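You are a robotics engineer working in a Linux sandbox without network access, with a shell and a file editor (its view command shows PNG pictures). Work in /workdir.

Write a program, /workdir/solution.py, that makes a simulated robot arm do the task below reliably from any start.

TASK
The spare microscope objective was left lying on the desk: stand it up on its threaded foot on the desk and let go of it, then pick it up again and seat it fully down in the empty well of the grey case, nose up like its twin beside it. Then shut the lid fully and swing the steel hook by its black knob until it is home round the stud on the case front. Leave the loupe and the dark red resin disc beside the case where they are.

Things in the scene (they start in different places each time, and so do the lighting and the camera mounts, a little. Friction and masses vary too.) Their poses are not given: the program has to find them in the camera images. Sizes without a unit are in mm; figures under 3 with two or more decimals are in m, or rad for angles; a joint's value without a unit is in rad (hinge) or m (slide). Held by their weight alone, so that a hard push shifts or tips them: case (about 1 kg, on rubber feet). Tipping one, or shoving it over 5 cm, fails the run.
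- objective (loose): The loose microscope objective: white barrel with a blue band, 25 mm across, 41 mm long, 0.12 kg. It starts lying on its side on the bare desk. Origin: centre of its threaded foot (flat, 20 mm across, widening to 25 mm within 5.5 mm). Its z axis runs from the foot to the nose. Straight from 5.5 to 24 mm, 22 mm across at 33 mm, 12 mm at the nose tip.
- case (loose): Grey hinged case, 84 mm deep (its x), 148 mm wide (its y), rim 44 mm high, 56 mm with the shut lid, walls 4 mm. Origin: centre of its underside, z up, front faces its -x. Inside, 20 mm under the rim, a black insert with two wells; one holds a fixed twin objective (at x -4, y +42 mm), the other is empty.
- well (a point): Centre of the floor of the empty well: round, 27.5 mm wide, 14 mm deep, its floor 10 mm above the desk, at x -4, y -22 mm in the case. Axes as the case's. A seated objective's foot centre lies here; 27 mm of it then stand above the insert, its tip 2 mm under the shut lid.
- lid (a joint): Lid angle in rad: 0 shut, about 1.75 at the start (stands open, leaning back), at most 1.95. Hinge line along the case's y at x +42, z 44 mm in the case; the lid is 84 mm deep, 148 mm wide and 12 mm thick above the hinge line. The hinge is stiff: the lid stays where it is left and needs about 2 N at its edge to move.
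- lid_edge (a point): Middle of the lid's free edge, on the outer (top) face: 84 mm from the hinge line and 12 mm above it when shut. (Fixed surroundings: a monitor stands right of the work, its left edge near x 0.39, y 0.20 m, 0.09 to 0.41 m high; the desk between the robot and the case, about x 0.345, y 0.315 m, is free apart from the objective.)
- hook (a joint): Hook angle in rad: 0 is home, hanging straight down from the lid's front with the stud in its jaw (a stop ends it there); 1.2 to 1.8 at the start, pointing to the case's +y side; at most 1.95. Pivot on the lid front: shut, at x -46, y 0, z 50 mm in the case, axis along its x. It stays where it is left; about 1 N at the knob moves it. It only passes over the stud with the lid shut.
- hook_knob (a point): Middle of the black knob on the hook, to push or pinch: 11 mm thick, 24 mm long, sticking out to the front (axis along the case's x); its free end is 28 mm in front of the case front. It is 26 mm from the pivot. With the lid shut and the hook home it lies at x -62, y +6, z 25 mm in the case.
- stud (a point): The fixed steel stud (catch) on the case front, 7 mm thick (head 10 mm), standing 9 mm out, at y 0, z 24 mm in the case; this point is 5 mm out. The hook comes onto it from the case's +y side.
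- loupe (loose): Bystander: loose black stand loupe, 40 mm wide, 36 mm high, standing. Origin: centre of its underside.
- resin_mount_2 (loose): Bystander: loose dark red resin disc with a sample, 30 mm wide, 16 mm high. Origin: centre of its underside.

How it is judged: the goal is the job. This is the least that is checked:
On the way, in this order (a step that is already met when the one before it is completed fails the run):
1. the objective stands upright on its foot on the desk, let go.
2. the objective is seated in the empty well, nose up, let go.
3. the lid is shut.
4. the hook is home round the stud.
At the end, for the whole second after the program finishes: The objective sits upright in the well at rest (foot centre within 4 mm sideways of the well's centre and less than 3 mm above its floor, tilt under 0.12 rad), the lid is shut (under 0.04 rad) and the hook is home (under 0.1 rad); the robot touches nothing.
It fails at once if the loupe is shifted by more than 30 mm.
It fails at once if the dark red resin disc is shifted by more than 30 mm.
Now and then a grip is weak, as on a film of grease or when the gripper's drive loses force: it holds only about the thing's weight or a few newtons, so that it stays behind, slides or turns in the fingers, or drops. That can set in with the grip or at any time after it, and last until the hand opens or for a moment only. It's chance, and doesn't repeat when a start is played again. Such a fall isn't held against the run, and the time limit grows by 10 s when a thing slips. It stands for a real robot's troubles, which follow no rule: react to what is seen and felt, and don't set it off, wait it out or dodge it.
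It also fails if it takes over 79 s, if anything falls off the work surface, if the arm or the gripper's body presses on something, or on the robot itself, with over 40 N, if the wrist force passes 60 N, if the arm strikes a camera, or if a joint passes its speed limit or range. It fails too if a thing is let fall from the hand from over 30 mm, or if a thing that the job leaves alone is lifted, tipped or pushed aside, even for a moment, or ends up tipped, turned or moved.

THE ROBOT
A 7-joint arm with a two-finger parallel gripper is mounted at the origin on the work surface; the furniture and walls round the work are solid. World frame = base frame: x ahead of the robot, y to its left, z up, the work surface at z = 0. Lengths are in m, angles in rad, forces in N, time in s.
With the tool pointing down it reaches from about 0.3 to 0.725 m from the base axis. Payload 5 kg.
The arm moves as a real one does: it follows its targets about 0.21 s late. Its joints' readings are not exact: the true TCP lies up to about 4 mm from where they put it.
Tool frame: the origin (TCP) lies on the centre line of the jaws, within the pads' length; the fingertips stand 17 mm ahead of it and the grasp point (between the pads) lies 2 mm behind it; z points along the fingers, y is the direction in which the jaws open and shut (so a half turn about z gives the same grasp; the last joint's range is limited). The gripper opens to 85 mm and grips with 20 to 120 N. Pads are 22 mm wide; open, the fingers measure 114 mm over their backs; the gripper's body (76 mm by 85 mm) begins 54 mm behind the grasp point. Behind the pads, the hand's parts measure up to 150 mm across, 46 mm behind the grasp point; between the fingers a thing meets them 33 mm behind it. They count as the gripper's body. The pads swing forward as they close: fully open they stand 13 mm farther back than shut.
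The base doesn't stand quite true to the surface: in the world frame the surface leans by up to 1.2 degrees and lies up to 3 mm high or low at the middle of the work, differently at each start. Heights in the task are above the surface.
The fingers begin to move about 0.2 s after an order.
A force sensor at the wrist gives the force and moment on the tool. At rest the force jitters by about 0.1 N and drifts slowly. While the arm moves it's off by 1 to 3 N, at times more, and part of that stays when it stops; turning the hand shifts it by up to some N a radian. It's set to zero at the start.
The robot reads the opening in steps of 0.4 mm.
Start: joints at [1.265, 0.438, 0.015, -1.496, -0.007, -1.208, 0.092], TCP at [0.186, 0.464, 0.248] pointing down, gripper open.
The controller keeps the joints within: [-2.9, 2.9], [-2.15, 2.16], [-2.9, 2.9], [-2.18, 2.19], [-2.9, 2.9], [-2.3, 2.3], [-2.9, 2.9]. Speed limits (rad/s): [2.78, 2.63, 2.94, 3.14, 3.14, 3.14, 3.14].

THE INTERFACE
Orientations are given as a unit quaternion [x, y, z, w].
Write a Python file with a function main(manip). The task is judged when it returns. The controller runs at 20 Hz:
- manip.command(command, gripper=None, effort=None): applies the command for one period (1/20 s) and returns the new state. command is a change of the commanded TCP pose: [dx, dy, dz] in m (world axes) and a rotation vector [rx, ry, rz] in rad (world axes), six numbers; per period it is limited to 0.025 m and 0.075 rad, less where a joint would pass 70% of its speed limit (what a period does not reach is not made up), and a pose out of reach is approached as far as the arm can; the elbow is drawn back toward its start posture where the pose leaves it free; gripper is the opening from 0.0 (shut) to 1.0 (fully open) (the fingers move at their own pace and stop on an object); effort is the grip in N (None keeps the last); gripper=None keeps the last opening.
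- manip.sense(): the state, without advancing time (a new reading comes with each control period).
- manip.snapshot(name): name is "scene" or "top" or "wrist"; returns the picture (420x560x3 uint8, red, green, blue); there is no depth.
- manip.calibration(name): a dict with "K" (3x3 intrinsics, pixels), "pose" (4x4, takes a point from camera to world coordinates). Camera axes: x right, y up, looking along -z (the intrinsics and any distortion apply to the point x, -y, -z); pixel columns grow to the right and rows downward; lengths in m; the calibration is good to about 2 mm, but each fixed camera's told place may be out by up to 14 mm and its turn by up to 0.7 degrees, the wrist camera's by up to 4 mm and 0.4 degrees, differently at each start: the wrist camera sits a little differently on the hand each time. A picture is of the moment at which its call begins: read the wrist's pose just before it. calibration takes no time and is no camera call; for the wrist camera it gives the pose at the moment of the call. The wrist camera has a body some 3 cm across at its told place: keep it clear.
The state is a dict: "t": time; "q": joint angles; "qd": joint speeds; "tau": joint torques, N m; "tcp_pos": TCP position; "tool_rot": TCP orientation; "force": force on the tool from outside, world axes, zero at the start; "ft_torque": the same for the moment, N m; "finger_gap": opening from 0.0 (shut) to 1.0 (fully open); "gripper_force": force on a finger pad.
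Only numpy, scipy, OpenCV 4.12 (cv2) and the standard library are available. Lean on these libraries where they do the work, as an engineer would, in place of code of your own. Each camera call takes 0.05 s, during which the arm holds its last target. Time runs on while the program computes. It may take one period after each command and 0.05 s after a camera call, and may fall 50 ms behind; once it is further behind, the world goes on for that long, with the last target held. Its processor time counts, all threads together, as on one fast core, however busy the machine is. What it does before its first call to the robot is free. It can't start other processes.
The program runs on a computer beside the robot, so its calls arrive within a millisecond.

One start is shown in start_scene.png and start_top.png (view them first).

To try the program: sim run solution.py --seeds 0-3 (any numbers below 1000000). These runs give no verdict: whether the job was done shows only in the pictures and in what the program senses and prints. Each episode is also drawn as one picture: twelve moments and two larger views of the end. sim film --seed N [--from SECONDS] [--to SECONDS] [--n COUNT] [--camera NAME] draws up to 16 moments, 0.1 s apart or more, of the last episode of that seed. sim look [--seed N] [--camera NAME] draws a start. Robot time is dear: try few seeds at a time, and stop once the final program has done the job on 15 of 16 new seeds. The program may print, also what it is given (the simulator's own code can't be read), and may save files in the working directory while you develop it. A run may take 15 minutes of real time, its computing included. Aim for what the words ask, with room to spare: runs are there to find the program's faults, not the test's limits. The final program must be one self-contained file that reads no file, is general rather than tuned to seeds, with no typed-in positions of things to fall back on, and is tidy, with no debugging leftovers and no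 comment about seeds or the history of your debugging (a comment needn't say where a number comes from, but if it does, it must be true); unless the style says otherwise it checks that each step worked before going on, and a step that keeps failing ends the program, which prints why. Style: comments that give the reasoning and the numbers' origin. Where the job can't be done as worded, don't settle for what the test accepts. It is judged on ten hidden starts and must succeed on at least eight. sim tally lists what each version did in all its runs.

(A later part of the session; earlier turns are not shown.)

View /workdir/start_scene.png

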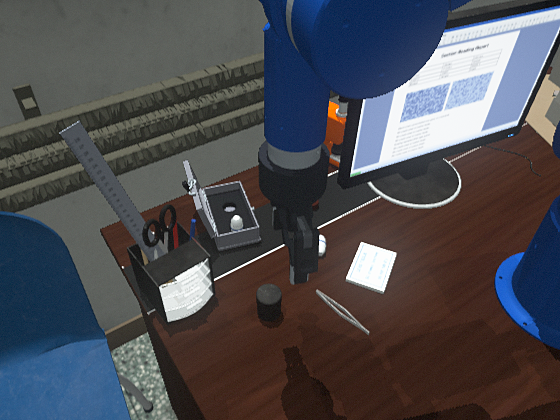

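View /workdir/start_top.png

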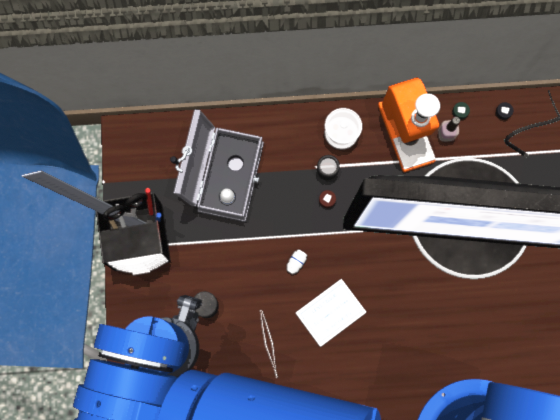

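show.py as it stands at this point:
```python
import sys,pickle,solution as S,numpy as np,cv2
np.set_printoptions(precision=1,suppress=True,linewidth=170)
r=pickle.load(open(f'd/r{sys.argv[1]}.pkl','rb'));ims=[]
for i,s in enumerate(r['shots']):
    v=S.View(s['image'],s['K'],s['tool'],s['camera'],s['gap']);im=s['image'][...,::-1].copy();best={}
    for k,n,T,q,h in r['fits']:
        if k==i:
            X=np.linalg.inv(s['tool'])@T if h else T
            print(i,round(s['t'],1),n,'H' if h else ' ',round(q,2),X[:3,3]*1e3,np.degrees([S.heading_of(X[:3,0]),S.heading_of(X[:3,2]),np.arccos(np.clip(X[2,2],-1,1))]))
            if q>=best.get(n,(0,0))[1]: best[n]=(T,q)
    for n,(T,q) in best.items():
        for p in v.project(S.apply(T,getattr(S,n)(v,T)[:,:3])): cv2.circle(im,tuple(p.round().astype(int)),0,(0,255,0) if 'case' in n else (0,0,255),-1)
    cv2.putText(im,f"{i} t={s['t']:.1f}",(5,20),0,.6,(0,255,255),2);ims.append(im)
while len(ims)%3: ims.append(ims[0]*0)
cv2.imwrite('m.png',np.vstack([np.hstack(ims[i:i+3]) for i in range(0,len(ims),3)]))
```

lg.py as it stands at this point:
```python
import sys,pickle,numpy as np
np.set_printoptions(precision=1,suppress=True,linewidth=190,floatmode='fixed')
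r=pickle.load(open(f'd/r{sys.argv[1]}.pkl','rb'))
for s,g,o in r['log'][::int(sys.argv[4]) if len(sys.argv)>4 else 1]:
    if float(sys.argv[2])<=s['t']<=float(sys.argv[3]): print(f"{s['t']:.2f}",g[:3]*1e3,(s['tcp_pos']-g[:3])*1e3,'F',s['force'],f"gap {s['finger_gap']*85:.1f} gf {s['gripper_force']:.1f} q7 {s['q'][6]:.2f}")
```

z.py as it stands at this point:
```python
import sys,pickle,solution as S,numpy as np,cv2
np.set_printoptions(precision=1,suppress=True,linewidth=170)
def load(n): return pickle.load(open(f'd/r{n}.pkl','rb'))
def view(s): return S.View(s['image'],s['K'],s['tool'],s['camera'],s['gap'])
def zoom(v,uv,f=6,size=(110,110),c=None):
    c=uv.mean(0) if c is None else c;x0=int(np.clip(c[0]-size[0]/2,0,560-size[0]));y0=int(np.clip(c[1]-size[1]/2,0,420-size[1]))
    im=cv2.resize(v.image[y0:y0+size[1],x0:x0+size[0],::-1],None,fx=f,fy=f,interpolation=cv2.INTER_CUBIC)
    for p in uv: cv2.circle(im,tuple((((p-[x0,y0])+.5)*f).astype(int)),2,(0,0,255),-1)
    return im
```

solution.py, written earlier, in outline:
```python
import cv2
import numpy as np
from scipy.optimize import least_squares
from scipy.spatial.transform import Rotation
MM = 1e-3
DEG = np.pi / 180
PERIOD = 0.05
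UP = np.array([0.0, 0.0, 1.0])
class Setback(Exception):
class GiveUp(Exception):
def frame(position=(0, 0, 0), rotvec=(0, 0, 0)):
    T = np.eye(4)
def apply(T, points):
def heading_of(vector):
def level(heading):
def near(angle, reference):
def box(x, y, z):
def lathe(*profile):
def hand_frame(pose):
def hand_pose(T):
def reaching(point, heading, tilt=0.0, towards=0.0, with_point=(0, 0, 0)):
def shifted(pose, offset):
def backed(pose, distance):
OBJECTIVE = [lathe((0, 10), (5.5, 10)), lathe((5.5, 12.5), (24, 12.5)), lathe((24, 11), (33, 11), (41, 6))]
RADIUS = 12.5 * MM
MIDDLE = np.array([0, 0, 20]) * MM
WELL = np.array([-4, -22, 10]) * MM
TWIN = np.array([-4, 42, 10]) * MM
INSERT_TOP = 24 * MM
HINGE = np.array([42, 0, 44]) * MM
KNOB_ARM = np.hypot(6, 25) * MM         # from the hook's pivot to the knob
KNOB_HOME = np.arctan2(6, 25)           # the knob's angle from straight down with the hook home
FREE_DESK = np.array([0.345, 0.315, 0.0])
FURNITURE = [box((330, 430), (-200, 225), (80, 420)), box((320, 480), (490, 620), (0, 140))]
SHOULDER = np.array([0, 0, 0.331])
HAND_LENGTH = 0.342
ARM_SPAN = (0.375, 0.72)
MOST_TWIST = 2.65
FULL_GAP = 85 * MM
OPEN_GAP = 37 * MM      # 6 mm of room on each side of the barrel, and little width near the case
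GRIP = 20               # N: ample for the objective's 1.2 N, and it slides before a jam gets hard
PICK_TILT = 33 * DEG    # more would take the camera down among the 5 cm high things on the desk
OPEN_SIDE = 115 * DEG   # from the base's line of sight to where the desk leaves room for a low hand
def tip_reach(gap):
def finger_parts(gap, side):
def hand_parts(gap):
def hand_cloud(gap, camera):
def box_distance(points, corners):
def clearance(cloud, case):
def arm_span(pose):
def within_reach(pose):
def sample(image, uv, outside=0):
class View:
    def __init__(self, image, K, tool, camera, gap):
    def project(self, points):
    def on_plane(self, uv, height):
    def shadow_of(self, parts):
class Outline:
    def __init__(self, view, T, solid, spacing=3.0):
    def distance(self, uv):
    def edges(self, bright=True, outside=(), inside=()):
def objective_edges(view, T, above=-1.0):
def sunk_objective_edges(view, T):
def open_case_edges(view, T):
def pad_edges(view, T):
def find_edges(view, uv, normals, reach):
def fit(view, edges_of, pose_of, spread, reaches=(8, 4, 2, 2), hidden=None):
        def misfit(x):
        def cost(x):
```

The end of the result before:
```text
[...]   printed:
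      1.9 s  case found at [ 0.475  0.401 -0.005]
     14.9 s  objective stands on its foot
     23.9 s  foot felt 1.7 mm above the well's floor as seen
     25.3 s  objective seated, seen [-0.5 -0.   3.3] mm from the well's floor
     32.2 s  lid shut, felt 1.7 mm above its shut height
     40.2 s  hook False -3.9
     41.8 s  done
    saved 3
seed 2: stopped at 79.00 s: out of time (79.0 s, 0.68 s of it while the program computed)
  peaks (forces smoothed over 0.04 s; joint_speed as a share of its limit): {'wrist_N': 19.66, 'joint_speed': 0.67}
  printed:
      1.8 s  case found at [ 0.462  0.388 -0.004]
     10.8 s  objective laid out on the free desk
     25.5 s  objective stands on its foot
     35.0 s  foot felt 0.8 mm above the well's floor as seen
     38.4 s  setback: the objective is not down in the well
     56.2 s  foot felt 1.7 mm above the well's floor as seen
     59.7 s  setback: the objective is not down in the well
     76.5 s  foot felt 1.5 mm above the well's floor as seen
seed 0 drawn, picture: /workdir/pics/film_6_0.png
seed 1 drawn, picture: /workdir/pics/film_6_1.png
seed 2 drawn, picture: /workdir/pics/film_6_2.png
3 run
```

```bash
cd /workdir; python3 show.py 5; cp m.png m2.png; python3 show.py 3; python3 show.py 4; python3 lg.py 4 35 43 2;python3 lg.py 5 34.5 38.4 3
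```

View /workdir/m.png

View /workdir/m2.png

```text
0 1.8 pad_edges H 1.0 [-2.1 -3.1 -4.3] [  -0.  -146.7    0. ]
1 1.9 open_case_edges   0.88 [474.6 400.9  -5.3] [81.1 -1.   1.1]
1 1.9 open_case_edges   0.87 [474.6 400.9  -5.2] [81.1  0.   1.1]
1 1.9 open_case_edges   0.72 [468.1 403.5   6.8] [81.2 38.9  0.2]
1 1.9 objective_edges   0.57 [314.4 319.1  10.3] [135.8 -38.7  90. ]
1 1.9 objective_edges   1.0 [343.6 292.   10.7] [132.3 133.1  90. ]
1 1.9 objective_edges   0.17 [333.5 309.1  -4.3] [   3.  -135.1    0. ]
2 4.0 objective_edges   0.98 [345.3 290.2  11.4] [139.7 133.1  90. ]
3 9.7 objective_edges H 0.78 [-11.6   0.3  22. ] [  0.   -0.  123.5]
3 9.7 objective_edges H 0.8 [-12.    0.1  22.8] [  0.   -0.  123.3]
3 9.7 objective_edges H 0.77 [-11.8   0.2  22.6] [  0.   -0.  123.5]
3 9.7 objective_edges H 0.84 [-12.4  -0.   23.1] [  0.   -0.  122.8]
3 9.7 objective_edges H 0.07 [-1.5  0.3 35.4] [  0.   -0.  168.1]
3 9.7 objective_edges H 0.25 [-19.6   0.1   8.8] [179.9  -0.   83.2]
4 14.9 objective_edges   1.0 [334.  307.3  -0.7] [ -2.6 -32.4   0. ]
5 19.9 objective_edges H 0.75 [ 0.6  0.6 34.5] [-96.3   1.6 179.6]
5 19.9 objective_edges H 0.74 [ 0.3  0.4 35.3] [-96.3   4.  179.8]
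5 19.9 objective_edges H 0.48 [ 3.1  0.2 32.6] [-96.1 179.9 166.8]
5 19.9 objective_edges H 0.43 [-8.1 -0.1 32.8] [-95.9   0.  159.3]
5 19.9 objective_edges H 0.47 [ 4.9  0.5 32. ] [-95.6 180.  152.9]
5 19.9 objective_edges H 0.21 [-15.    0.1  23.5] [-94.2   0.  131.8]
5 19.9 open_case_edges   0.96 [474.4 401.2  -5.3] [81.  -2.2  0.8]
6 25.3 open_case_edges   0.95 [474.6 401.2  -5.2] [81.   3.3  0.7]
6 25.3 sunk_objective_edges   1.0 [495.8 393.4   7.8] [80.5  2.8  0.7]
0 1.8 pad_edges H 1.0 [-2.6  0.9 -5. ] [  0.  174.9   0. ]
1 1.9 open_case_edges   0.79 [479.8 386.7  -0.8] [ 66.7 -16.4   0.7]
1 1.9 open_case_edges   0.8 [479.8 386.7  -0.7] [ 66.7 -15.8   0.7]
1 1.9 open_case_edges   0.79 [479.9 386.7  -0.9] [ 66.7 -20.7   0.6]
1 1.9 objective_edges   0.49 [336.  337.7  13.1] [-30.  -28.9  90. ]
1 1.9 objective_edges   0.98 [369.8 316.4  14.1] [-117.9  143.9   90. ]
1 1.9 objective_edges   0.15 [357.5 327.6  -1. ] [-15.2   1.1   0. ]
2 4.3 objective_edges   0.96 [370.1 315.6  14.1] [135.1 144.1  90. ]
3 10.6 objective_edges H 0.76 [-11.3   0.7  22.2] [  0.   -0.  124.1]
3 10.6 objective_edges H 0.86 [-13.    0.   25.1] [  0.   -0.  123.1]
4 16.5 objective_edges   1.0 [338.7 310.7   1.5] [   2.6 -148.8    0. ]
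5 21.4 objective_edges H 0.72 [ 0.7  0.6 34.5] [-112.2    0.4  179.3]
5 21.4 objective_edges H 0.75 [-0.1  0.3 36.2] [-112.2    0.3  179. ]
5 21.4 objective_edges H 0.49 [ 1.9  0.3 34.7] [-111.9  180.   170.1]
5 21.4 objective_edges H 0.51 [-7.9 -0.1 34.4] [-111.1    0.   161.4]
5 21.4 objective_edges H 0.25 [12.1 -0.3 32.9] [-106.7  180.   137.4]
5 21.4 objective_edges H 0.37 [-14.9   0.2  26.2] [-106.5    0.   136.7]
5 21.4 open_case_edges   0.96 [481.1 387.4  -1.1] [ 66.7 -89.8   0.6]
6 26.8 open_case_edges   0.89 [481.2 387.1  -1. ] [ 66.7 -78.4   0.5]
6 26.8 open_case_edges   0.89 [481.2 387.1  -1. ] [ 66.7 -77.6   0.5]
6 26.8 open_case_edges   0.89 [481.2 387.1  -1. ] [ 66.7 -78.2   0.5]
6 26.8 sunk_objective_edges   1.0 [500.2 374.9  12. ] [ 67.1 -78.    0.5]
35.10 [446.7 356.1 125.7] [ 0.5 -0.0 -0.9] F [-0.1 -2.1 -0.2] gap 0.0 gf 0.0 q7 2.71
35.20 [445.6 354.1 123.0] [1.3 2.2 2.3] F [-0.4 -1.8  0.1] gap 0.0 gf 0.0 q7 2.71
35.30 [442.3 347.9 114.3] [ 4.5  8.2 10.5] F [-0.8 -1.8  1.0] gap 0.0 gf 0.0 q7 2.71
35.40 [437.6 339.0 102.1] [ 7.5 14.4 18.5] F [-0.2 -1.5  0.2] gap 0.0 gf 0.0 q7 2.70
35.50 [434.3 332.8  93.5] [ 6.8 14.6 19.0] F [-0.6 -2.3  0.7] gap 0.0 gf 0.0 q7 2.69
35.60 [433.3 330.8  90.8] [ 3.3  9.9 13.3] F [-0.6 -2.2 -0.3] gap 0.0 gf 0.0 q7 2.68
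35.70 [433.2 330.7  90.6] [0.6 5.9 8.2] F [-0.8 -2.2 -0.4] gap 0.0 gf 0.0 q7 2.68
35.80 [433.2 330.7  90.0] [0.4 4.4 6.6] F [-0.3 -1.9 -0.1] gap 0.0 gf 0.0 q7 2.67
35.90 [433.2 330.7  88.1] [1.0 3.3 7.0] F [-0.4 -2.1  0.5] gap 0.0 gf 0.0 q7 2.67
36.00 [433.2 330.8  84.9] [0.9 2.0 7.4] F [-0.2 -2.1  0.5] gap 0.0 gf 0.0 q7 2.67
36.10 [432.0 331.3  81.4] [1.8 0.5 7.4] F [-0.3 -2.2  0.3] gap 0.0 gf 0.0 q7 2.67
36.20 [430.8 331.8  77.9] [ 2.5 -0.5  7.3] F [-0.7 -2.2  0.0] gap 0.0 gf 0.0 q7 2.67
36.30 [430.2 332.2  74.2] [ 2.7 -1.4  7.4] F [-0.9 -1.7  0.7] gap 0.0 gf 0.4 q7 2.67
36.40 [430.0 332.3  70.4] [ 2.6 -2.1  7.7] F [-0.9 -1.2  0.3] gap 0.0 gf 0.3 q7 2.67
36.50 [430.4 332.1  66.6] [ 1.8 -1.8  7.9] F [-0.6 -2.3  0.6] gap 0.0 gf 0.3 q7 2.67
36.60 [431.2 331.8  62.9] [ 0.2 -0.7  7.8] F [-0.2 -1.9  0.3] gap -0.0 gf 0.2 q7 2.67
36.70 [432.4 331.3  59.6] [-1.1  0.3  7.4] F [-0.8 -2.4  0.5] gap 0.0 gf 0.2 q7 2.67
36.80 [433.7 330.8  57.3] [-2.0  1.0  6.1] F [-0.2 -2.4  0.5] gap -0.0 gf 0.3 q7 2.67
36.90 [434.2 330.6  56.3] [-2.4  1.4  3.9] F [ 0.3 -2.2  0.6] gap 0.0 gf 0.3 q7 2.67
37.00 [434.3 330.5  56.2] [-2.5  1.4  1.9] F [ 0.5 -2.1  1.0] gap 0.0 gf 0.4 q7 2.67
37.10 [434.1 330.6  56.4] [-1.8  0.7  0.5] F [-0.4 -1.9  0.5] gap 0.0 gf 0.2 q7 2.67
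37.20 [433.0 331.1  57.8] [-0.0 -0.6 -1.1] F [-0.4 -2.2  0.4] gap -0.0 gf 0.1 q7 2.67
37.30 [430.1 332.3  59.7] [ 3.2 -2.1 -2.9] F [-0.5 -1.9  0.4] gap -0.0 gf 0.1 q7 2.67
37.40 [424.9 334.6  59.7] [ 8.3 -4.3 -3.0] F [-0.4 -1.9  0.4] gap -0.0 gf 0.1 q7 2.67
37.50 [419.4 336.9  59.7] [10.8 -6.4 -3.6] F [ 0.9 -3.4  0.8] gap 0.0 gf 0.5 q7 2.67
37.60 [417.8 337.7  55.6] [ 6.2 -3.7  0.7] F [-0.8 -2.0 -0.6] gap 0.0 gf 0.0 q7 2.68
37.70 [417.8 337.7  50.0] [ 2.2 -0.6  7.2] F [-0.4 -2.1  0.4] gap 0.0 gf 0.0 q7 2.69
37.80 [417.8 337.7  45.9] [ 1.6  1.2 10.6] F [-0.7 -2.0  0.0] gap 0.0 gf 0.0 q7 2.69
37.90 [417.8 337.8  44.1] [ 2.3  2.1 11.1] F [-0.6 -2.2  1.1] gap 0.0 gf 0.0 q7 2.69
38.00 [417.8 337.8  43.8] [1.7 1.6 7.2] F [-0.1 -1.6 -0.0] gap 0.0 gf 0.0 q7 2.69
38.10 [417.9 337.7  43.8] [0.5 0.7 3.0] F [-0.3 -2.2  0.5] gap 0.0 gf 0.0 q7 2.69
38.20 [418.7 337.3  43.8] [-0.8  0.7  1.0] F [-0.3 -2.2  0.3] gap 0.0 gf 0.0 q7 2.69
38.30 [420.6 336.5  43.7] [-2.7  1.5  0.7] F [-0.2 -2.0  0.1] gap 0.0 gf 0.0 q7 2.69
38.40 [423.0 335.5  43.4] [-5.2  2.4  0.8] F [-0.3 -2.3  0.3] gap 0.0 gf 0.0 q7 2.69
38.50 [424.7 334.8  41.2] [-7.0  2.4  2.2] F [-0.7 -2.0  0.3] gap 0.0 gf 0.0 q7 2.69
38.60 [426.7 334.0  39.1] [-6.6  1.9  3.1] F [-2.3 -1.3 -0.8] gap -0.0 gf 0.6 q7 2.68
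38.70 [428.8 333.1  37.3] [-5.2  1.3  3.6] F [-0.9 -1.4 -0.6] gap -0.0 gf 0.5 q7 2.68
38.80 [431.0 332.1  35.9] [-4.6  0.3  3.4] F [-0.5 -1.2  0.0] gap -0.0 gf 0.3 q7 2.68
38.90 [432.7 331.4  35.1] [-3.8 -0.7  2.7] F [-1.0 -1.6  0.2] gap -0.0 gf 0.3 q7 2.67
39.00 [433.4 331.1  34.7] [-1.7 -1.6  2.0] F [-1.0 -1.7 -0.0] gap -0.0 gf 0.3 q7 2.67
39.10 [433.6 331.0  34.6] [-0.8 -1.6  1.2] F [-7.0 -3.6  7.0] gap -0.0 gf 3.8 q7 2.67
39.20 [433.6 331.0  34.6] [-0.6 -1.1  0.7] F [-8.7 -5.2  9.3] gap -0.0 gf 4.7 q7 2.67
39.30 [433.6 331.0  34.6] [-0.5 -1.2  0.6] F [-10.5  -5.1  10.7] gap -0.0 gf 5.8 q7 2.67
39.40 [433.6 331.0  34.6] [-0.3 -1.1  0.6] F [-9.8 -5.7 10.7] gap -0.0 gf 5.3 q7 2.66
39.50 [433.6 331.0  34.6] [-0.3 -1.1  0.6] F [-10.1  -5.7  11.1] gap -0.0 gf 5.5 q7 2.66
39.60 [433.6 331.0  34.6] [-0.3 -1.1  0.6] F [-10.2  -5.8  11.3] gap -0.0 gf 5.6 q7 2.66
39.70 [433.6 331.0  34.6] [-0.3 -1.1  0.6] F [-10.3  -6.0  11.4] gap -0.0 gf 5.7 q7 2.66
39.80 [433.6 331.0  34.6] [-0.3 -1.1  0.5] F [-10.5  -6.0  11.4] gap -0.0 gf 5.7 q7 2.66
39.90 [433.6 331.0  34.6] [-0.3 -1.1  0.5] F [-10.4  -6.1  11.5] gap -0.0 gf 5.8 q7 2.66
40.00 [433.6 331.0  34.6] [-0.3 -1.1  0.5] F [-10.5  -6.1  11.7] gap -0.0 gf 5.8 q7 2.66
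40.10 [433.6 331.0  34.6] [-0.3 -1.1  0.5] F [-10.7  -6.2  11.7] gap -0.0 gf 5.8 q7 2.66
40.20 [433.6 331.0  34.6] [-0.2 -1.1  0.5] F [-10.7  -6.2  11.8] gap -0.0 gf 5.9 q7 2.66
40.30 [433.6 331.0  34.6] [-0.2 -1.1  0.5] F [-10.8  -6.3  11.9] gap -0.0 gf 5.9 q7 2.66
40.40 [433.8 330.9  34.6] [-0.5 -0.9  0.5] F [-10.8  -6.5  11.9] gap -0.0 gf 5.9 q7 2.66
40.50 [434.1 330.8  34.6] [-0.6 -0.7  0.5] F [-9.5 -5.8  9.6] gap -0.0 gf 5.1 q7 2.66
40.60 [434.4 330.7  34.6] [-0.7 -0.4  0.5] F [-9.1 -6.1  9.2] gap -0.0 gf 4.7 q7 2.66
40.70 [434.7 330.6  34.6] [-0.9 -0.3  0.5] F [-10.0  -6.6  10.3] gap -0.0 gf 5.3 q7 2.66
40.80 [434.9 330.4  34.6] [-0.6 -0.3  0.5] F [-8.8 -4.7  9.1] gap -0.0 gf 4.8 q7 2.66
40.90 [435.2 330.3  34.6] [-0.4 -0.2  0.6] F [-8.4 -3.9  8.4] gap -0.0 gf 4.6 q7 2.66
41.00 [435.5 330.2  34.6] [-0.3 -0.2  0.6] F [-8.6 -3.6  8.2] gap -0.0 gf 4.7 q7 2.66
41.10 [435.7 330.1  34.6] [-0.2 -0.1  0.6] F [-8.6 -3.4  8.1] gap -0.0 gf 4.7 q7 2.66
41.20 [436.0 330.0  34.6] [-0.1 -0.0  0.6] F [-8.3 -3.2  7.8] gap -0.0 gf 4.6 q7 2.66
41.30 [436.3 329.9  34.6] [0.0 0.0 0.7] F [-8.1 -3.0  7.6] gap -0.0 gf 4.6 q7 2.66
41.40 [436.6 329.7  34.6] [0.1 0.1 0.7] F [-8.0 -2.9  7.3] gap -0.0 gf 4.5 q7 2.66
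41.50 [436.8 329.6  34.6] [0.2 0.1 0.7] F [-8.0 -2.6  7.0] gap -0.0 gf 4.4 q7 2.66
41.60 [437.1 329.5  34.6] [0.4 0.1 0.7] F [-7.8 -2.5  6.9] gap -0.0 gf 4.4 q7 2.66
41.70 [437.4 329.4  34.6] [0.5 0.2 0.7] F [-7.7 -2.4  6.7] gap -0.0 gf 4.3 q7 2.66
41.80 [437.7 329.3  34.6] [0.6 0.2 0.7] F [-7.7 -2.3  6.7] gap -0.0 gf 4.3 q7 2.66
41.90 [437.9 329.1  34.6] [0.7 0.2 0.7] F [-7.6 -2.4  6.5] gap -0.0 gf 4.2 q7 2.66
42.00 [438.2 329.0  34.6] [0.8 0.3 0.7] F [-7.4 -2.1  6.2] gap -0.0 gf 4.2 q7 2.66
42.10 [438.5 328.9  34.6] [0.9 0.3 0.8] F [-7.4 -2.0  6.0] gap -0.0 gf 4.1 q7 2.66
42.20 [438.8 328.8  34.6] [1.0 0.3 0.8] F [-7.2 -1.8  5.8] gap -0.0 gf 4.0 q7 2.66
42.30 [439.0 328.7  34.6] [1.1 0.3 0.8] F [-7.0 -2.1  5.6] gap -0.0 gf 4.0 q7 2.66
42.40 [439.3 328.6  34.6] [1.2 0.4 0.8] F [-7.2 -1.9  5.5] gap -0.0 gf 3.9 q7 2.66
42.50 [439.6 328.4  34.6] [1.3 0.4 0.8] F [-7.1 -2.0  5.3] gap -0.0 gf 3.8 q7 2.65
42.60 [439.8 328.3  34.6] [1.4 0.4 0.8] F [-7.0 -1.9  5.3] gap -0.0 gf 3.8 q7 2.65
42.70 [440.0 328.3  34.6] [1.7 0.4 0.8] F [-6.7 -1.7  5.1] gap -0.0 gf 3.7 q7 2.65
42.80 [440.0 328.3  34.6] [2.0 0.3 0.8] F [-6.6 -1.7  5.0] gap -0.0 gf 3.7 q7 2.65
42.90 [439.9 328.3  34.6] [2.3 0.2 0.8] F [-6.7 -1.5  4.9] gap -0.0 gf 3.7 q7 2.65
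43.00 [438.8 328.8  34.6] [ 3.4 -0.3  0.8] F [-6.7 -1.7  5.0] gap -0.0 gf 3.7 q7 2.65
Traceback (most recent call last):
  File "/workdir/show.py", line 3, in <module>
    r=pickle.load(open(f'd/r{sys.argv[1]}.pkl','rb'));ims=[]
                  ~~~~^^^^^^^^^^^^^^^^^^^^^^^^^^^^^^
FileNotFoundError: [Errno 2] No such file or directory: 'd/r5.pkl'
Traceback (most recent call last):
  File "/workdir/lg.py", line 3, in <module>
    r=pickle.load(open(f'd/r{sys.argv[1]}.pkl','rb'))
                  ~~~~^^^^^^^^^^^^^^^^^^^^^^^^^^^^^^
FileNotFoundError: [Errno 2] No such file or directory: 'd/r5.pkl'
```

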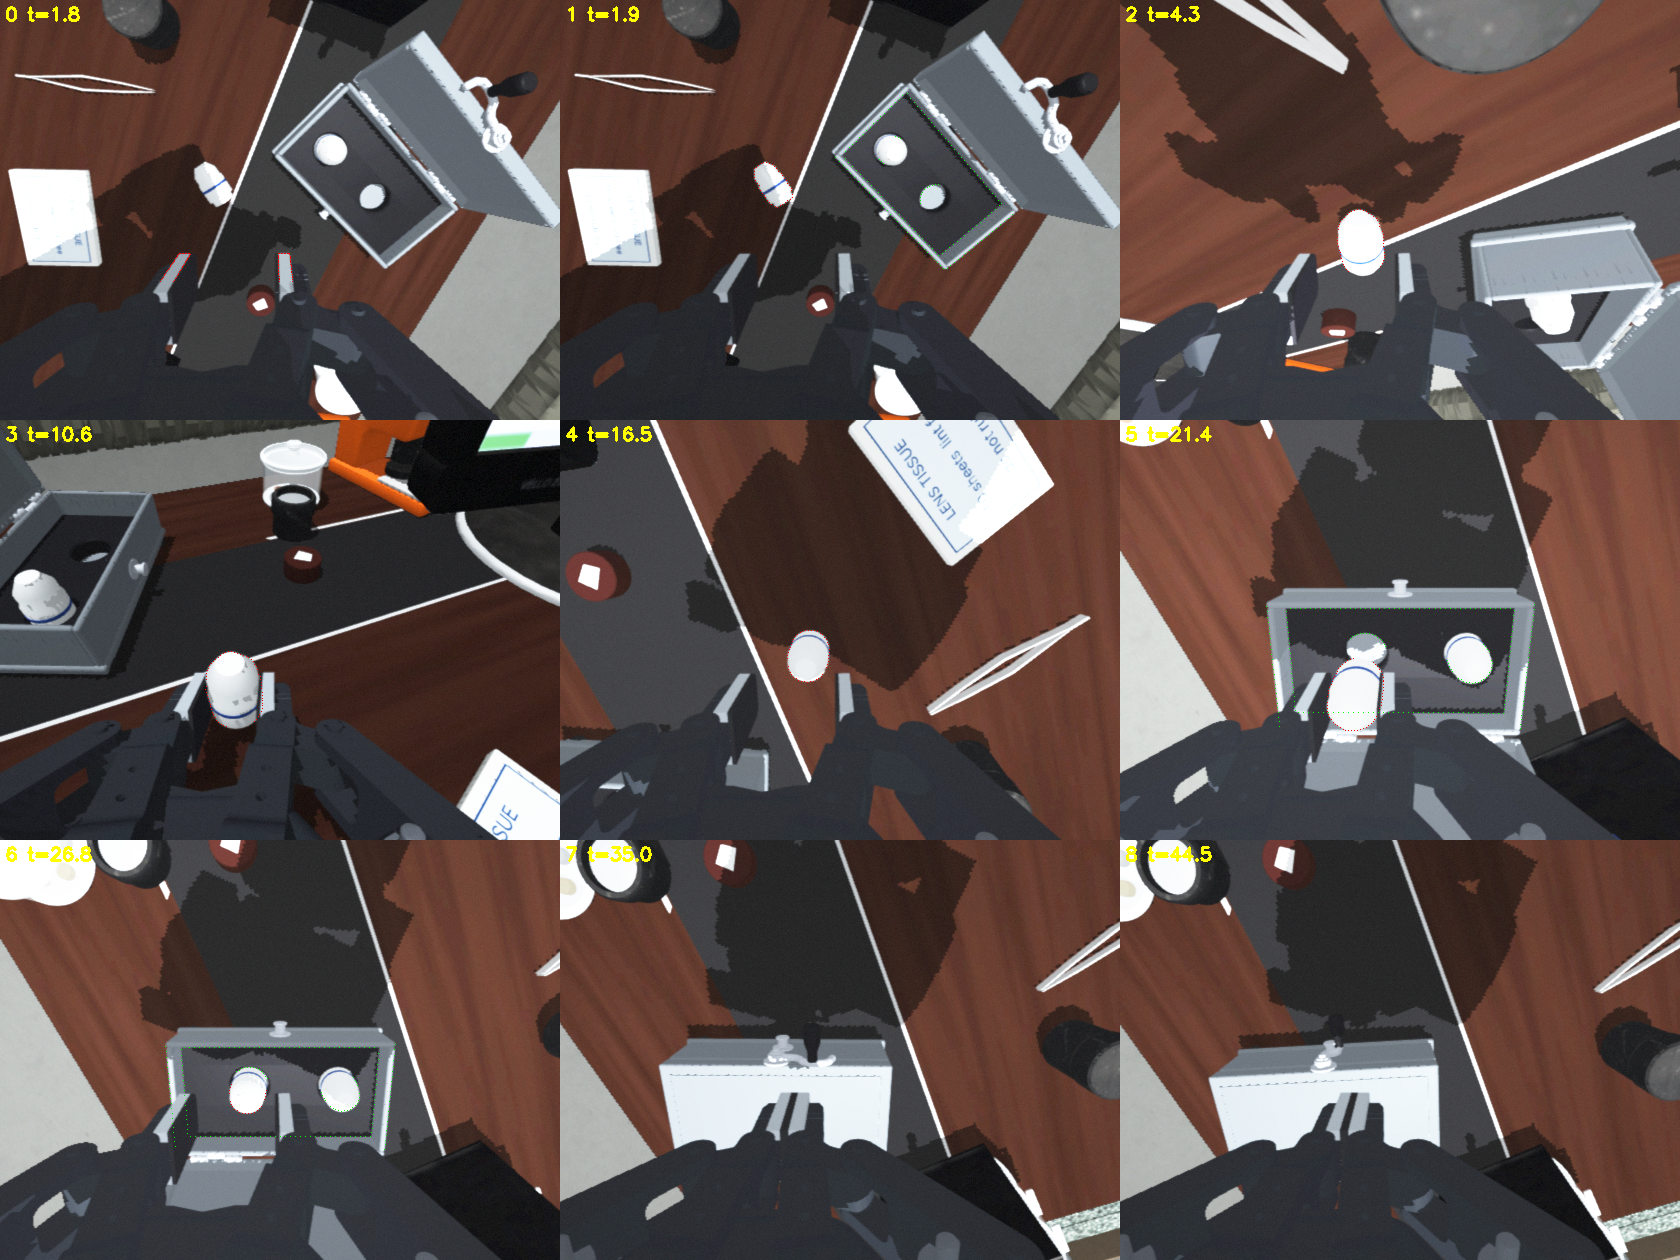

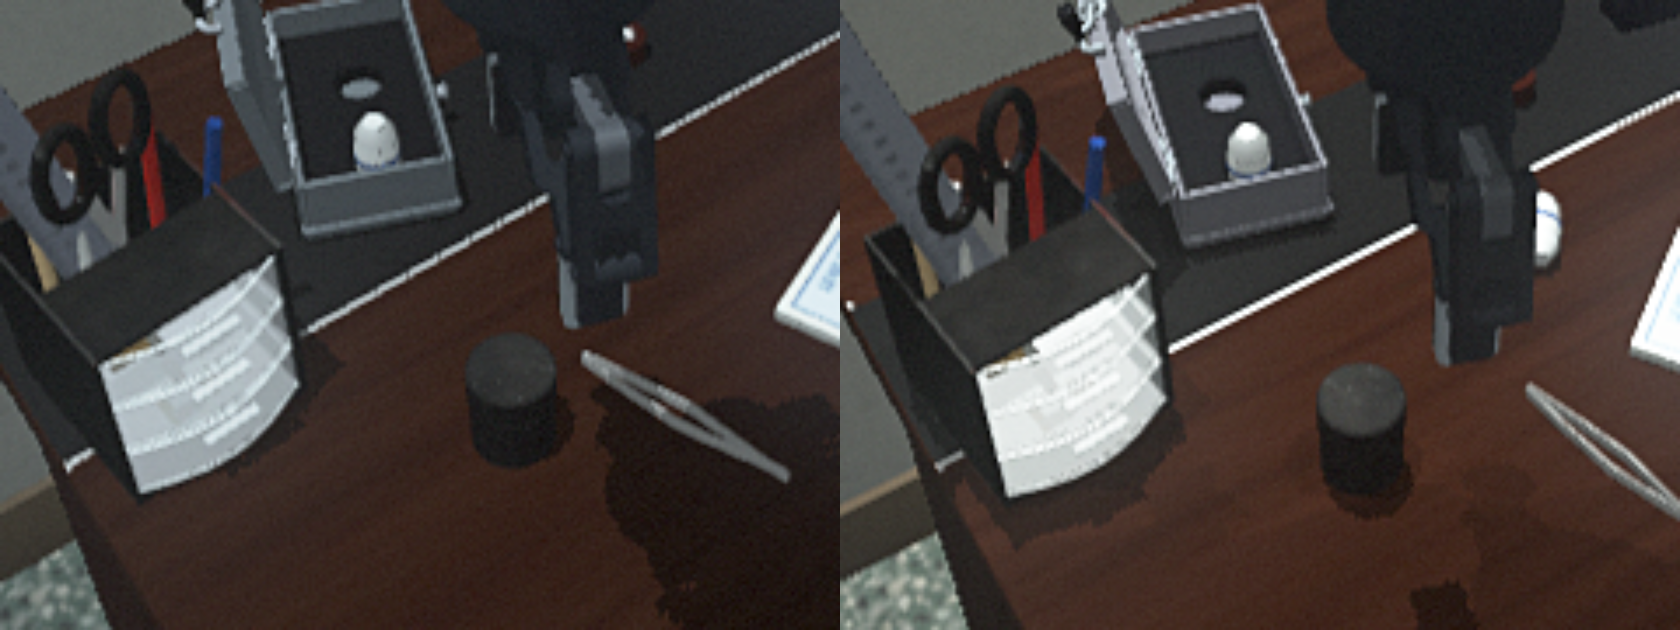

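```bash
cd /workdir; cat > t5.py <<'E'
from z import *
from solution import *
np.set_printoptions(precision=2)
V=[];X=[];Z=[]
for n,ks in((3,(1,5,6)),(4,(1,5,6)),(2,(5,7))):
    r=load(n)
    for k in ks:
        v=view(r['shots'][k]);F=[f for f in r['fits'] if f[0]==k and 'case' in f[1]] or [f for f in r['fits'] if f[0]==1 and 'case' in f[1]]
        T=max(F,key=lambda f:f[3])[2]
        for f in r['fits']:
            if f[0]==k and f[4] and f[3]>.7: v.hidden|=v.shadow_of([apply(np.linalg.inv(v.tool)@f[2],s) for s in OBJECTIVE])
        V.append(v);X.append(T);Z.append(v.eye[2]<.3)
def groups(view,T,S):
    rim = Outline(view, T, box((-38-S[0], 38+S[0]), (-70-S[0], 70+S[0]), [44+S[1]]),5)
    insert = Outline(view, T, box((-38-S[2], 38+S[2]), (-70-S[2], 70+S[2]), [24+S[3]]),5)
    outer=Outline(view, T, box((-42-S[4], 42+S[4]), (-74-S[4], 74+S[4]), [0,44+S[5]]),5).edges();outer=outer[(outer[:,2]>(43.9+S[5])*MM)&(outer[:,0]<.038)]
    mouth, floor = (Outline(view, T, lathe((z, 13.75)) + WELL) for z in (14, 0))
    b,n= (Outline(view, T, solid + TWIN) for solid in OBJECTIVE[1:])
    tw=np.vstack([b.edges(True,[n],[rim,insert]),n.edges(True,[b],[rim,insert])])
    return [rim.edges(False,[b,n],[insert]),insert.edges(False,[b,n],[rim]),outer,mouth.edges(True,[b,n],[floor,rim]),tw[tw[:,2]>.024]]
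S_=np.array([0,-.3,-.3,0,-.4,-1.2]);D=np.zeros((len(V),6))
def pose(k,d): return frame(X[k][:3,3]+d[:3]*MM,d[3:]*MM)@frame(-X[k][:3,3])@X[k]
for reach in (3,2,2,2):
    M=[]
    for k,v in enumerate(V):
        T=pose(k,D[k]);G=groups(v,T,S_);e=np.vstack(G);g=np.concatenate([[k]*len(a) for k,a in enumerate(G)])
        uv=v.project(apply(T,e[:,:3]));o,f=find_edges(v,uv,e[:,3:],reach);f&=sample(v.hidden,uv,1)==0
        M.append((e[f],g[f],(uv*e[:,3:]).sum(1)[f]+o[f]))
    def res(p,sp=False):
        out=[];d=p[6:].reshape(-1,6)
        for k,(v,(e,g,t)) in enumerate(zip(V,M)):
            P=e[:,:3].copy();dS=(p[:6]-S_)*MM
            for j in(0,1,2):
                m=g==j;lim=np.array([38+4*(j==2),70+4*(j==2)])*MM+S_[2*j]*MM-1e-6
                P[m,:2]+=(np.abs(P[m,:2])>lim)*np.sign(P[m,:2])*dS[2*j];P[m,2]+=dS[2*j+1]
            out.append((v.project(apply(pose(k,d[k]),P))*e[:,3:]).sum(1)-t)
        if sp: return out
        return np.concatenate(out+[(d[:,2]-1.8)*Z*1.0]*10+[d[:,3:5].ravel()*.03,p[:6]*.5])
    f=least_squares(res,np.r_[S_,D.ravel()],loss='soft_l1',f_scale=.4)
    S_=f.x[:6].copy();D=f.x[6:].reshape(-1,6);print(S_,np.median(np.abs(f.fun)))
print(D)
for o,(e,g,t) in zip(res(f.x,True),M): print([round(float(np.median(o[g==j])),2) if (g==j).any() else None for j in range(5)])
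ims=[]
for n in (3,4):
    r=load(n);C=[f for f in r['fits'] if 'case' in f[1]][-1][2]@frame((0,0,.0018))
    for k in (7,8):
        v=view(r['shots'][k]);P=np.vstack([box((-42,42),(-74,74),(56,)),box([-42],(-74,74),[0]),box((-50,-62,-74),(.5,6,11.5),[25]),box((-46,),[0],[50]),box([-51],[0],[24])])
        ims.append(zoom(v,v.project(apply(C,P)),4,(260,150),(225,235)))
cv2.imwrite('m.png',np.vstack([np.hstack(ims[:2]),np.hstack(ims[2:])]))
E
python3 t5.py; python3 lg.py 3 35.8 37.6 2
```

View /workdir/m.png

```text
[-1.72 -6.67  0.75 -4.61 -0.69 -2.08] 0.16915895475824527
[-0.64 -1.93 -0.97  0.2  -0.79 -1.72] 0.12639794756086076
[-1.47 -5.63  0.41 -3.63 -0.74 -1.93] 0.15414480811585918
[-0.99 -3.5  -0.82 -0.22 -0.72 -1.9 ] 0.13001837316573983
[[-1.17  0.31  3.44  3.23  6.85 -0.24]
 [-0.23 -0.7   1.55  0.71 17.28  3.17]
 [-0.45 -1.08  1.61 -8.41 21.29  5.72]
 [-0.84  0.6   2.78  7.61  0.52  0.43]
 [-0.07 -0.14  1.58 13.53  4.84  1.14]
 [-0.17 -0.15  1.76 11.79  6.18  1.68]
 [-1.12  0.66  2.56  7.26  0.61  1.44]
 [-0.06 -0.12  1.61 14.44  4.34  1.82]]
[0.26, -0.72, -0.01, -0.44, 0.17]
[-0.0, -0.1, -0.05, -0.46, 0.05]
[-0.24, -0.34, -0.01, -0.52, 0.04]
[0.19, -0.58, -0.02, -0.56, -0.11]
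[0.08, -0.06, -0.08, -0.5, 0.01]
[-0.12, -0.25, -0.01, -0.32, -0.21]
[0.28, -0.52, -0.01, -0.53, -0.03]
[0.05, -0.01, -0.03, -0.51, 0.03]
35.81 [425.7 338.0  55.3] [12.9 -3.1 -1.5] F [-0.2  1.1  0.4] gap 0.0 gf 0.0 q7 2.43
35.91 [425.6 338.0  49.4] [ 6.5 -2.0  5.3] F [-1.5  1.1  0.9] gap 0.0 gf 0.0 q7 2.43
36.01 [425.5 338.0  44.4] [2.9 0.2 9.7] F [-1.8  0.8 -0.3] gap 0.0 gf 0.0 q7 2.43
36.11 [425.5 338.0  41.4] [ 2.7  2.2 11.8] F [-1.1  0.9  0.5] gap 0.0 gf 0.0 q7 2.44
36.21 [425.5 338.0  40.5] [2.7 2.2 9.7] F [-0.9  1.0 -0.1] gap 0.0 gf 0.0 q7 2.44
36.31 [425.5 338.0  40.5] [1.6 1.0 5.0] F [-0.6  0.8 -0.3] gap 0.0 gf 0.0 q7 2.44
36.41 [426.0 337.9  40.5] [0.2 0.2 1.8] F [-0.7  0.5  0.0] gap 0.0 gf 0.0 q7 2.44
36.51 [427.4 337.7  40.4] [-1.6  0.3  0.8] F [-1.0  1.0  0.2] gap 0.0 gf 0.0 q7 2.44
36.61 [429.9 337.3  40.4] [-4.1  0.5  0.5] F [-1.2  1.0  0.3] gap 0.0 gf 0.0 q7 2.44
36.71 [432.0 337.0  39.0] [-6.5  0.6  1.2] F [-1.1  0.6  0.3] gap 0.0 gf 0.0 q7 2.43
36.81 [434.0 336.6  36.8] [-6.5  2.0  2.8] F [-1.7  1.0 -0.3] gap 0.0 gf 0.0 q7 2.43
36.91 [436.2 336.3  34.9] [-5.1  2.4  3.8] F [-2.6  1.2  0.1] gap -0.0 gf 0.5 q7 2.43
37.01 [438.5 335.9  33.2] [-4.3  1.3  3.7] F [-1.8  1.4  0.6] gap -0.0 gf 0.3 q7 2.42
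37.11 [440.6 335.6  32.0] [-3.5  0.3  3.1] F [-1.7  1.7 -0.1] gap -0.0 gf 0.3 q7 2.42
37.21 [442.0 335.4  31.4] [-1.8 -0.5  2.4] F [-1.5  1.3 -0.0] gap -0.0 gf 0.3 q7 2.42
37.31 [442.4 335.3  31.2] [-0.3 -1.6  1.7] F [-3.0  2.3  1.6] gap -0.0 gf 1.5 q7 2.42
37.41 [442.4 335.3  31.2] [-0.3 -1.1  1.0] F [-5.1 -1.1  7.0] gap -0.0 gf 3.0 q7 2.42
37.51 [442.4 335.3  31.2] [-0.3 -0.8  0.7] F [-5.6 -1.9  6.7] gap -0.0 gf 3.2 q7 2.42
```

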